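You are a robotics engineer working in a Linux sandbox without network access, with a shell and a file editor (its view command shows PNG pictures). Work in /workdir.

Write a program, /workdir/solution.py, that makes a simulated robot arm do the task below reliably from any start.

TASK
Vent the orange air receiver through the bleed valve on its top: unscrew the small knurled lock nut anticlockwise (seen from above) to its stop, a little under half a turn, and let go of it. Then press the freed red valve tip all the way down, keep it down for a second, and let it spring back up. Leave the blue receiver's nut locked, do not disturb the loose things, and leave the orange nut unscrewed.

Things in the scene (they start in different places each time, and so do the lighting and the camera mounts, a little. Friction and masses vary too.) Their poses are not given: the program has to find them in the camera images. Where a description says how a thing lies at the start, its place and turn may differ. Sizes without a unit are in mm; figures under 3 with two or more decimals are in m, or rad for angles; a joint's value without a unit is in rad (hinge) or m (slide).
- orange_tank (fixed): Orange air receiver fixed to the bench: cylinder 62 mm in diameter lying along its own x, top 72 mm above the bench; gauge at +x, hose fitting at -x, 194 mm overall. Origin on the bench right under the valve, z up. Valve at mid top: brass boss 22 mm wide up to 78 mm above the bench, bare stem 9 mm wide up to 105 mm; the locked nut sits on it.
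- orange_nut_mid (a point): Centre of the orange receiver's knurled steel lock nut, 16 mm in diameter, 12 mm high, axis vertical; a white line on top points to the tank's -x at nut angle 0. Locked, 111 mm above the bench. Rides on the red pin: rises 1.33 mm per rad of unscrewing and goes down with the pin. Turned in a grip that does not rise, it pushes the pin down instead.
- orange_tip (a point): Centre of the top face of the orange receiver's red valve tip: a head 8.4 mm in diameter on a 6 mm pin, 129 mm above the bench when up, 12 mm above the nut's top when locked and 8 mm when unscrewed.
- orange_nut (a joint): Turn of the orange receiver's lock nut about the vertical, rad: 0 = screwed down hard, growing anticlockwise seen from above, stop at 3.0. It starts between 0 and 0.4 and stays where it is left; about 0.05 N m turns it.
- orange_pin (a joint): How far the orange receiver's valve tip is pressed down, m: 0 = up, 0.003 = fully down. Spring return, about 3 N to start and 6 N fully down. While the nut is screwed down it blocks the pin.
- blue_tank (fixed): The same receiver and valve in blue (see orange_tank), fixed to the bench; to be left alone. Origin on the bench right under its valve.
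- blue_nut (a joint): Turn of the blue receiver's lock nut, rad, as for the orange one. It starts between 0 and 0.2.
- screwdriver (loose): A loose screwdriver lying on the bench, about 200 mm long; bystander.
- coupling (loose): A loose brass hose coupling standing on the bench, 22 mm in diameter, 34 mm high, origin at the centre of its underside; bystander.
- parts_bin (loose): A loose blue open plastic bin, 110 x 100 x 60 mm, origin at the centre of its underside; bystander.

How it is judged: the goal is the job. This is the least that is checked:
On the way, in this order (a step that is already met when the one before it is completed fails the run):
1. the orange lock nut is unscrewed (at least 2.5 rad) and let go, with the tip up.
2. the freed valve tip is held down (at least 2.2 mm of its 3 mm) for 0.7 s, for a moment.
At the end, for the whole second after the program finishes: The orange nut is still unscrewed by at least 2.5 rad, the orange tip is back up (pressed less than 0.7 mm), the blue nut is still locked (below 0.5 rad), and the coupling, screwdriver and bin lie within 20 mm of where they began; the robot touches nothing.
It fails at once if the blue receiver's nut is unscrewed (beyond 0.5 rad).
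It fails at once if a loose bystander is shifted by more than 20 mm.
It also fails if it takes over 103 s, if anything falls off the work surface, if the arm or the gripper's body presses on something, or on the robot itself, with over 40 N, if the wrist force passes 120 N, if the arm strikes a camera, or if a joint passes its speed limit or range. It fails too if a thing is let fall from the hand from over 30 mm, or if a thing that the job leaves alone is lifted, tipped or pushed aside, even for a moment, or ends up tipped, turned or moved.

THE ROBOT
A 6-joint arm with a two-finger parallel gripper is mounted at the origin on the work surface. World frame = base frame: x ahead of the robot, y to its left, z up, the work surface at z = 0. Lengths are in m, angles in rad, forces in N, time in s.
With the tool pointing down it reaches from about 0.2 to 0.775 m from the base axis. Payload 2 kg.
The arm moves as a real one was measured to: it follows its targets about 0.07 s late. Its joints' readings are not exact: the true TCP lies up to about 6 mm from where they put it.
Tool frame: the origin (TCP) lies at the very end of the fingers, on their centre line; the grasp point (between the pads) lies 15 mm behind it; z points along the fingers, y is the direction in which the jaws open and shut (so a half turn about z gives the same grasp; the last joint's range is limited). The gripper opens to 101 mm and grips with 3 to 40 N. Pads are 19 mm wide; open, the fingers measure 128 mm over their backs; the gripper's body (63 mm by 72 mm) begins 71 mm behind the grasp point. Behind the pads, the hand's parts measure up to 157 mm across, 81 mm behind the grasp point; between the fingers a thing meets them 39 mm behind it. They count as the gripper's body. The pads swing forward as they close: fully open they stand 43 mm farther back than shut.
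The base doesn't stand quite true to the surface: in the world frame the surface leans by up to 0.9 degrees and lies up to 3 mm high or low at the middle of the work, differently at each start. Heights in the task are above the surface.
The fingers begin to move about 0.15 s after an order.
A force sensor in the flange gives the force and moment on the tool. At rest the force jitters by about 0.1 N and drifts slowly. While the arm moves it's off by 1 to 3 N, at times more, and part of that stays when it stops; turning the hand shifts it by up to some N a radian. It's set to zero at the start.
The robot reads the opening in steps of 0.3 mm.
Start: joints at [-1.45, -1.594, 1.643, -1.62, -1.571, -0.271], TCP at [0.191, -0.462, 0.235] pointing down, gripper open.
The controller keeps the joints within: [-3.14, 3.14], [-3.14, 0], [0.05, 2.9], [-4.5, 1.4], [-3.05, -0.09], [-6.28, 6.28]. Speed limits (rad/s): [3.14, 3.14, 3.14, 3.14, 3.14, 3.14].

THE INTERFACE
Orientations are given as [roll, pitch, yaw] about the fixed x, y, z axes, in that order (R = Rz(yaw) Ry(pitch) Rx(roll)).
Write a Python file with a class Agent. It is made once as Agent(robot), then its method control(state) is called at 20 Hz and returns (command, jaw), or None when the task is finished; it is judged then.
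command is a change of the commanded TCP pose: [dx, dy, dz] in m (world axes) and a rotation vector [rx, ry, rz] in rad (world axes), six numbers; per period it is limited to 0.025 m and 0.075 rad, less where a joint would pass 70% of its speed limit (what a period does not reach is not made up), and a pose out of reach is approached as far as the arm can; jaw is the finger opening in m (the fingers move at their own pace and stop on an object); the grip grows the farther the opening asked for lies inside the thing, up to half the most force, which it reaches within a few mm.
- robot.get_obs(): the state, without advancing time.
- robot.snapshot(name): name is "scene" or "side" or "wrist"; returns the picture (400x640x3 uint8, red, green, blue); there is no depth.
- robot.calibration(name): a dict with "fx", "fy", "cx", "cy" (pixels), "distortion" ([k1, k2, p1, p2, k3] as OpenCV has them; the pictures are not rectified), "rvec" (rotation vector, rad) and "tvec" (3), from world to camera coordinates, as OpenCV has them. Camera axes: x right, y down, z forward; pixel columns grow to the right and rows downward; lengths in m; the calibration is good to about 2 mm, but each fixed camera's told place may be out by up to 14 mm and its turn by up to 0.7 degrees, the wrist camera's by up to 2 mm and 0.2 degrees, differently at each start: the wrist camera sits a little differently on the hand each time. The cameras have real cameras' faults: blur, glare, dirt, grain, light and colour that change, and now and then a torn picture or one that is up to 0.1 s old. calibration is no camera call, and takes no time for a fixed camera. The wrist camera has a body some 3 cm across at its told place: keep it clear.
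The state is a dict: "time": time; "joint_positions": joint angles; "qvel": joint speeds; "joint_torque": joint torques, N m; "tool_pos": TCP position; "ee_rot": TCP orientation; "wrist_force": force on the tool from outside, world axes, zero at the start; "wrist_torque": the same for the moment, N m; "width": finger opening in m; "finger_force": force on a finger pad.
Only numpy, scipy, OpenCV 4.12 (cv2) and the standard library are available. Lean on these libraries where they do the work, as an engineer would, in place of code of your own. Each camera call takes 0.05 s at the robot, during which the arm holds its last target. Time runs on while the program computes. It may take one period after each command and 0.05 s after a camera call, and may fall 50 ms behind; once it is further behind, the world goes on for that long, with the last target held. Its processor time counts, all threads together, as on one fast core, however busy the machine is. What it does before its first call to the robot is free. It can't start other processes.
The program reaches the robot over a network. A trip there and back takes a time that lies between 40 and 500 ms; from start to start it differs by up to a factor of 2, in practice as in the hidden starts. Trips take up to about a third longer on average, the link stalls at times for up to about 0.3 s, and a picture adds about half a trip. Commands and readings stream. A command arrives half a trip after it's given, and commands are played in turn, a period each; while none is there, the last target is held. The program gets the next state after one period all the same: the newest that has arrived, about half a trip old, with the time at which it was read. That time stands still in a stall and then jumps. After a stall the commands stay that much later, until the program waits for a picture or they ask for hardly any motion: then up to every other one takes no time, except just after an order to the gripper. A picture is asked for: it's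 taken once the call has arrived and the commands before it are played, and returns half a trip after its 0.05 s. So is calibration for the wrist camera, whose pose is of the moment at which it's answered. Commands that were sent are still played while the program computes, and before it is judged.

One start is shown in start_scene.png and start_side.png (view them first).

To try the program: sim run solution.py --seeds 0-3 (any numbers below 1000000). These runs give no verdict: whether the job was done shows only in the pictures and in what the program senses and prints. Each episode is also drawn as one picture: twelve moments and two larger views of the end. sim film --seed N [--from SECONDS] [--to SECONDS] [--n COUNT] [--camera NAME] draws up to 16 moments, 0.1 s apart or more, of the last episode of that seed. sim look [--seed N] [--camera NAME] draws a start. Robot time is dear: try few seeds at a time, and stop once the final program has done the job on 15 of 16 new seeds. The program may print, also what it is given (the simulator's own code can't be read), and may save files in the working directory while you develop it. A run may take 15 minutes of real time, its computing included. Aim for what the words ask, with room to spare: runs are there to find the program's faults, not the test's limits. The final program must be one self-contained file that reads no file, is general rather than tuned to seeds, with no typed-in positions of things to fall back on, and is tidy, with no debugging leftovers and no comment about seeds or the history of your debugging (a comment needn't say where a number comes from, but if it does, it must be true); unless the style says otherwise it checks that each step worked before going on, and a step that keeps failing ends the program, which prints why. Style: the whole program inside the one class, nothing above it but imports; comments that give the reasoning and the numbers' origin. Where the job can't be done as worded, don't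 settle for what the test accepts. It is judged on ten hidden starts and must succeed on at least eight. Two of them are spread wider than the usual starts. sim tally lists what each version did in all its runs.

View /workdir/start_scene.png

View /workdir/start_side.png

```bash
cd /workdir; ls -la; sim --help; sim run --help; sim look --help; sim film --help; nproc; python3 -V
```

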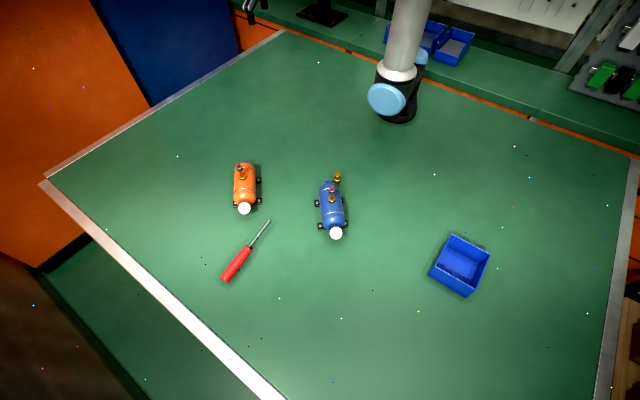

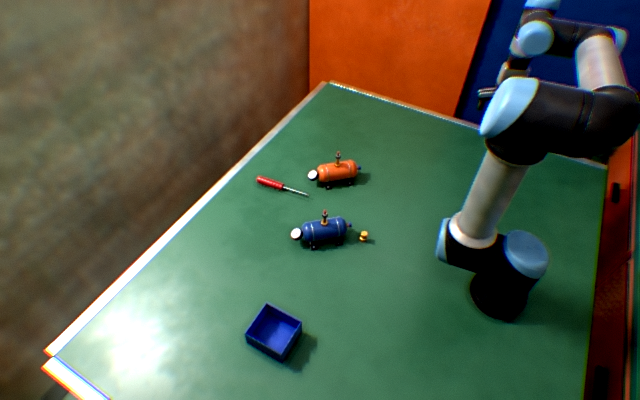

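```text
total 616
drwxr-xr-x  3 agent agent   4096 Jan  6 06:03 .
drwxr-xr-x 23 root  root    4096 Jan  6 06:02 ..
drwxr-xr-x  2 agent agent   4096 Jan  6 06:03 pics
-rw-r--r--  1 agent agent 278157 Jan  1  1970 start_scene.png
-rw-r--r--  1 agent agent 338495 Jan  1  1970 start_side.png
usage: sim [-h] {run,look,film,tally} ...

positional arguments:
  {run,look,film,tally}

options:
  -h, --help            show this help message and exit
usage: sim run [-h] [--seeds SEEDS] [--film] program

positional arguments:
  program

options:
  -h, --help     show this help message and exit
  --seeds SEEDS
  --film
usage: sim look [-h] [--seed SEED] [--camera CAMERA]

options:
  -h, --help       show this help message and exit
  --seed SEED
  --camera CAMERA
usage: sim film [-h] [--seed SEED] [--from START] [--to STOP] [--n N]
                [--camera CAMERA]

options:
  -h, --help       show this help message and exit
  --seed SEED
  --from START
  --to STOP
  --n N
  --camera CAMERA
4
Python 3.13.15
```

```bash
cd /workdir; sim look --seed 1 --camera wrist; sim look --seed 1; sim look --seed 2 --camera side; ls pics; sim tally; python3 -c "import cv2,scipy,numpy;print(cv2.__version__,scipy.__version__,numpy.__version__)"
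```

```text
picture: /workdir/pics/look_1.png
picture: /workdir/pics/look_2.png
picture: /workdir/pics/look_3.png
look_1.png
look_2.png
look_3.png
no runs yet
4.12.0 1.16.1 2.3.5
```

View /workdir/pics/look_1.png

View /workdir/pics/look_2.png

View /workdir/pics/look_3.png

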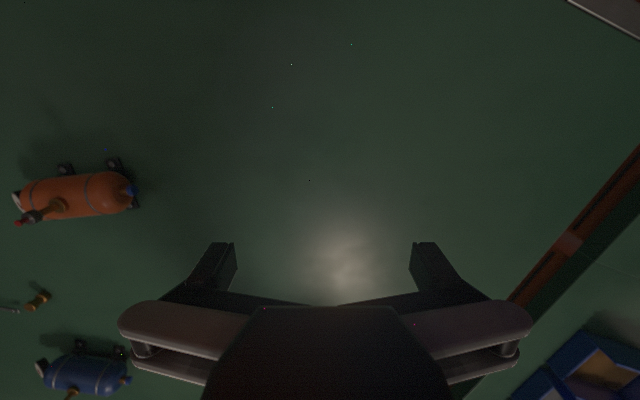

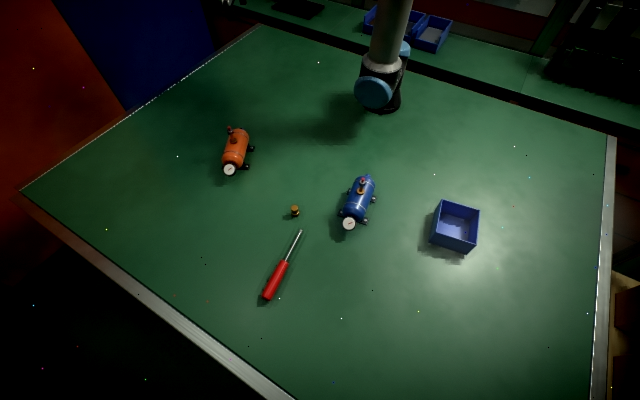

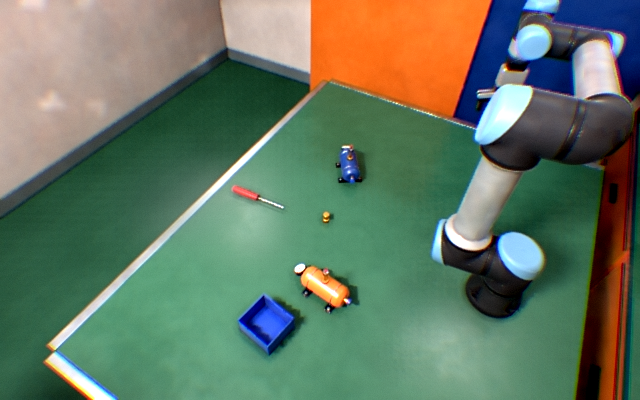

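```bash
mkdir -p /workdir/dev /workdir/data; cd /workdir; cat > dev/explore.py <<'EOF'
import numpy as np, cv2, pickle, time
from scipy.spatial.transform import Rotation as Ro
class Agent:
    def __init__(s, robot):
        s.r=robot; s.g=s.run(); s.jaw=0.1; s.shots=[]; s.log=[]
    def control(s, st):
        s.st=st; s.log.append(dict(st))
        try: c=next(s.g)
        except StopIteration:
            pickle.dump((s.shots,s.log),open('/workdir/data/ex_%d.pkl'%(int(abs(s.P[0])*1e4)),'wb')); return None
        s.log[-1]['cmd']=np.array(c); s.log[-1]['jaw']=s.jaw
        return list(c), s.jaw
    def shot(s,n,tag=''):
        im=s.r.snapshot(n); c=s.r.calibration(n); o=s.r.get_obs()
        s.shots.append(dict(n=n,im=im,c=c,o=o,tag=tag)); return im,c
    def wait(s,t):
        for i in range(int(t*20)): yield np.zeros(6)
    def move(s,p,R,v=0.25,w=1.0):
        d=p-s.p; rv=(R*s.R.inv()).as_rotvec()
        n=int(max(np.linalg.norm(d)/v,np.linalg.norm(rv)/w,0.3)*20*1.5)
        u=np.linspace(0,1,n+1); u=np.diff(3*u*u-2*u**3)
        for k in u: yield np.r_[d*k,rv*k]
        s.p=p.copy(); s.R=R
        yield from s.wait(0.9)
        print('t',s.st['time'],'err',np.round((s.st['tool_pos']-p)*1e3,2),'F',np.round(s.st['wrist_force'],2),np.round(s.st['wrist_torque'],3),'q',np.round(s.st['joint_positions'],2),s.st['width'])
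    def run(s):
        print(s.st)
        s.p=np.array(s.st['tool_pos']); s.R=Ro.from_euler('xyz',s.st['ee_rot'])
        xs,ys=np.meshgrid(np.arange(0.15,0.85,0.004),np.arange(-0.55,0.55,0.004))
        G=np.stack([xs,ys,xs*0+0.045],-1).reshape(-1,3); sc=1
        for n in('scene','side'):
            im,c=s.shot(n); print(n,c)
            K=np.array([[c['fx'],0,c['cx']],[0,c['fy'],c['cy']],[0,0,1]])
            uv=cv2.projectPoints(G,np.array(c['rvec']),np.array(c['tvec']),K,np.array(c['distortion']))[0].reshape(*xs.shape,2).astype('f4')
            h=cv2.cvtColor(im,cv2.COLOR_RGB2HSV); m=cv2.inRange(h,(4,120,40),(22,255,255)).astype('f4')/255
            sc=sc*cv2.GaussianBlur(cv2.remap(m,uv,None,cv2.INTER_LINEAR),(0,0),7)
        i=np.argmax(sc); P=G[i].copy(); s.P=P; print('tank',P,sc.max())
        im,c=s.shot('wrist'); print(c)
        Rc=Ro.from_rotvec(c['rvec']); C=-Rc.inv().apply(c['tvec'])
        print('cam in tool',s.R.inv().apply(C-s.p),(s.R.inv()*Rc.inv()).as_matrix())
        y0=s.st['ee_rot'][2]
        def down(y): return Ro.from_euler('xyz',[np.pi,0,y])
        az=np.arctan2(P[1],P[0])-np.arctan2(s.p[1],s.p[0])
        y=y0+az
        s.jaw=0.05
        yield from s.move(np.array([P[0],P[1],0.24]),down(y)); s.shot('wrist'); s.shot('scene'); s.shot('side')
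        yield from s.move(np.array([P[0],P[1],0.16]),down(y)); s.shot('wrist')
        for k in(-1,-2,-1,0,1):
            yield from s.move(np.array([P[0],P[1],0.16]),down(y+k*np.pi/2)); s.shot('wrist')
        for j in (0.03,0.016,0.0):
            s.jaw=j; yield from s.wait(1.5); s.shot('wrist'); print(s.st['width'],s.st['finger_force'])
EOF
sim run dev/explore.py --seeds 1
```

```text
seed 1: ran (37.38 s)
  peaks (forces smoothed over 0.04 s; joint_speed as a share of its limit): {'wrist_N': 1.75, 'joint_speed': 0.32}
  printed:
    {'time': 0.0, 'joint_positions': array([-1.450296, -1.5939  ,  1.6434  , -1.620312, -1.5708  , -0.271296]), 'qvel': array([-4.32264606e-04,  4.25640525e-04, -2.13136626e-03,  8.60747766e-05,
            1.79279712e-03,  1.61934230e-03]), 'joint_torque': array([ 2.65460192e-01, -2.12973343e+01, -2.25345557e+01, -2.41678267e+00,
            2.69924555e-02,  3.95017166e-03]), 'tool_pos': array([ 0.19093256, -0.462106  ,  0.23499507]), 'ee_rot': array([ 3.14158491e+00, -1.41156018e-05, -1.17900000e+00]), 'wrist_force': array([0., 0., 0.]), 'wrist_torque': array([0.01124229, 0.00749443, 0.00423622]), 'finger_force': 0.0, 'width': 0.100804}
    scene {'fx': 291.7277777777778, 'fy': 291.7277777777778, 'cx': 318.5, 'cy': 200.09444444444443, 'distortion': array([0., 0., 0., 0., 0.]), 'rvec': array([ 1.34115877,  2.39204274, -0.73168835]), 'tvec': array([ 0.23908916, -0.38355347,  1.11221064])}
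    side {'fx': 393.66, 'fy': 392.64, 'cx': 311.07, 'cy': 201.75, 'distortion': array([-0.05142,  0.05377, -0.00019,  0.00067, -0.01749]), 'rvec': array([ 0.69066275, -2.70847892,  1.00468416]), 'tvec': array([0.53052407, 0.23672323, 1.11956925])}
    tank [ 0.502 -0.274  0.045] 0.6331831
    {'fx': 268.5133333333333, 'fy': 268.5133333333333, 'cx': 319.5, 'cy': 199.5, 'distortion': array([0., 0., 0., 0., 0.]), 'rvec': array([-0.58463901,  2.94111428,  0.61514106]), 'tvec': array([0.00211026, 0.37837706, 0.61132191])}
    cam in tool [ 0.091715   -0.00281142 -0.17336592] [[ 7.79517956e-04 -9.16122622e-01 -4.00897411e-01]
     [ 9.99999512e-01  4.70817964e-04  8.68527904e-04]
     [-6.06928358e-04 -4.00897892e-01  9.16122542e-01]]
    t 4.6917 err [0. 0. 0.] F [ 1.93  3.66 -0.55] [ 0.017 -0.007  0.065] q [-0.74 -1.42  1.44 -1.6  -1.57 -0.24] 0.050083
    t 7.8417 err [-0.    0.   -0.01] F [1.87 3.89 0.68] [ 0.003 -0.005  0.067] q [-0.74 -1.4   1.62 -1.8  -1.57 -0.24] 0.050083
    t 11.9167 err [0.01 0.   0.01] F [-4.91 -1.    0.22] [-0.005  0.042 -0.041] q [-0.74 -1.4   1.62 -1.8  -1.57  1.33] 0.050083
    t 15.975 err [ 0.    0.01 -0.  ] F [-9.21  6.68  0.  ] [0.027 0.039 0.036] q [-0.74 -1.4   1.62 -1.8  -1.57  2.91] 0.050083
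    t 20.0333 err [-0.  0.  0.] F [-4.76 -1.25  0.15] [-0.01   0.041 -0.041] q [-0.74 -1.4   1.62 -1.8  -1.57  1.33] 0.050083
    t 24.1 err [-0.01  0.01 -0.01] F [2.56 4.15 0.46] [ 0.006 -0.006  0.084] q [-0.74 -1.4   1.62 -1.8  -1.57 -0.24] 0.050083
    t 28.1583 err [-0.01  0.   -0.02] F [-1.98 11.19  0.43] [0.063 0.011 0.164] q [-0.74 -1.4   1.62 -1.8  -1.57 -1.81] 0.050083
    0.029986 0.0
    0.01595 0.0
    -0.0 0.0
seed 1 drawn, picture: /workdir/pics/film_1_1.png
1 run
```

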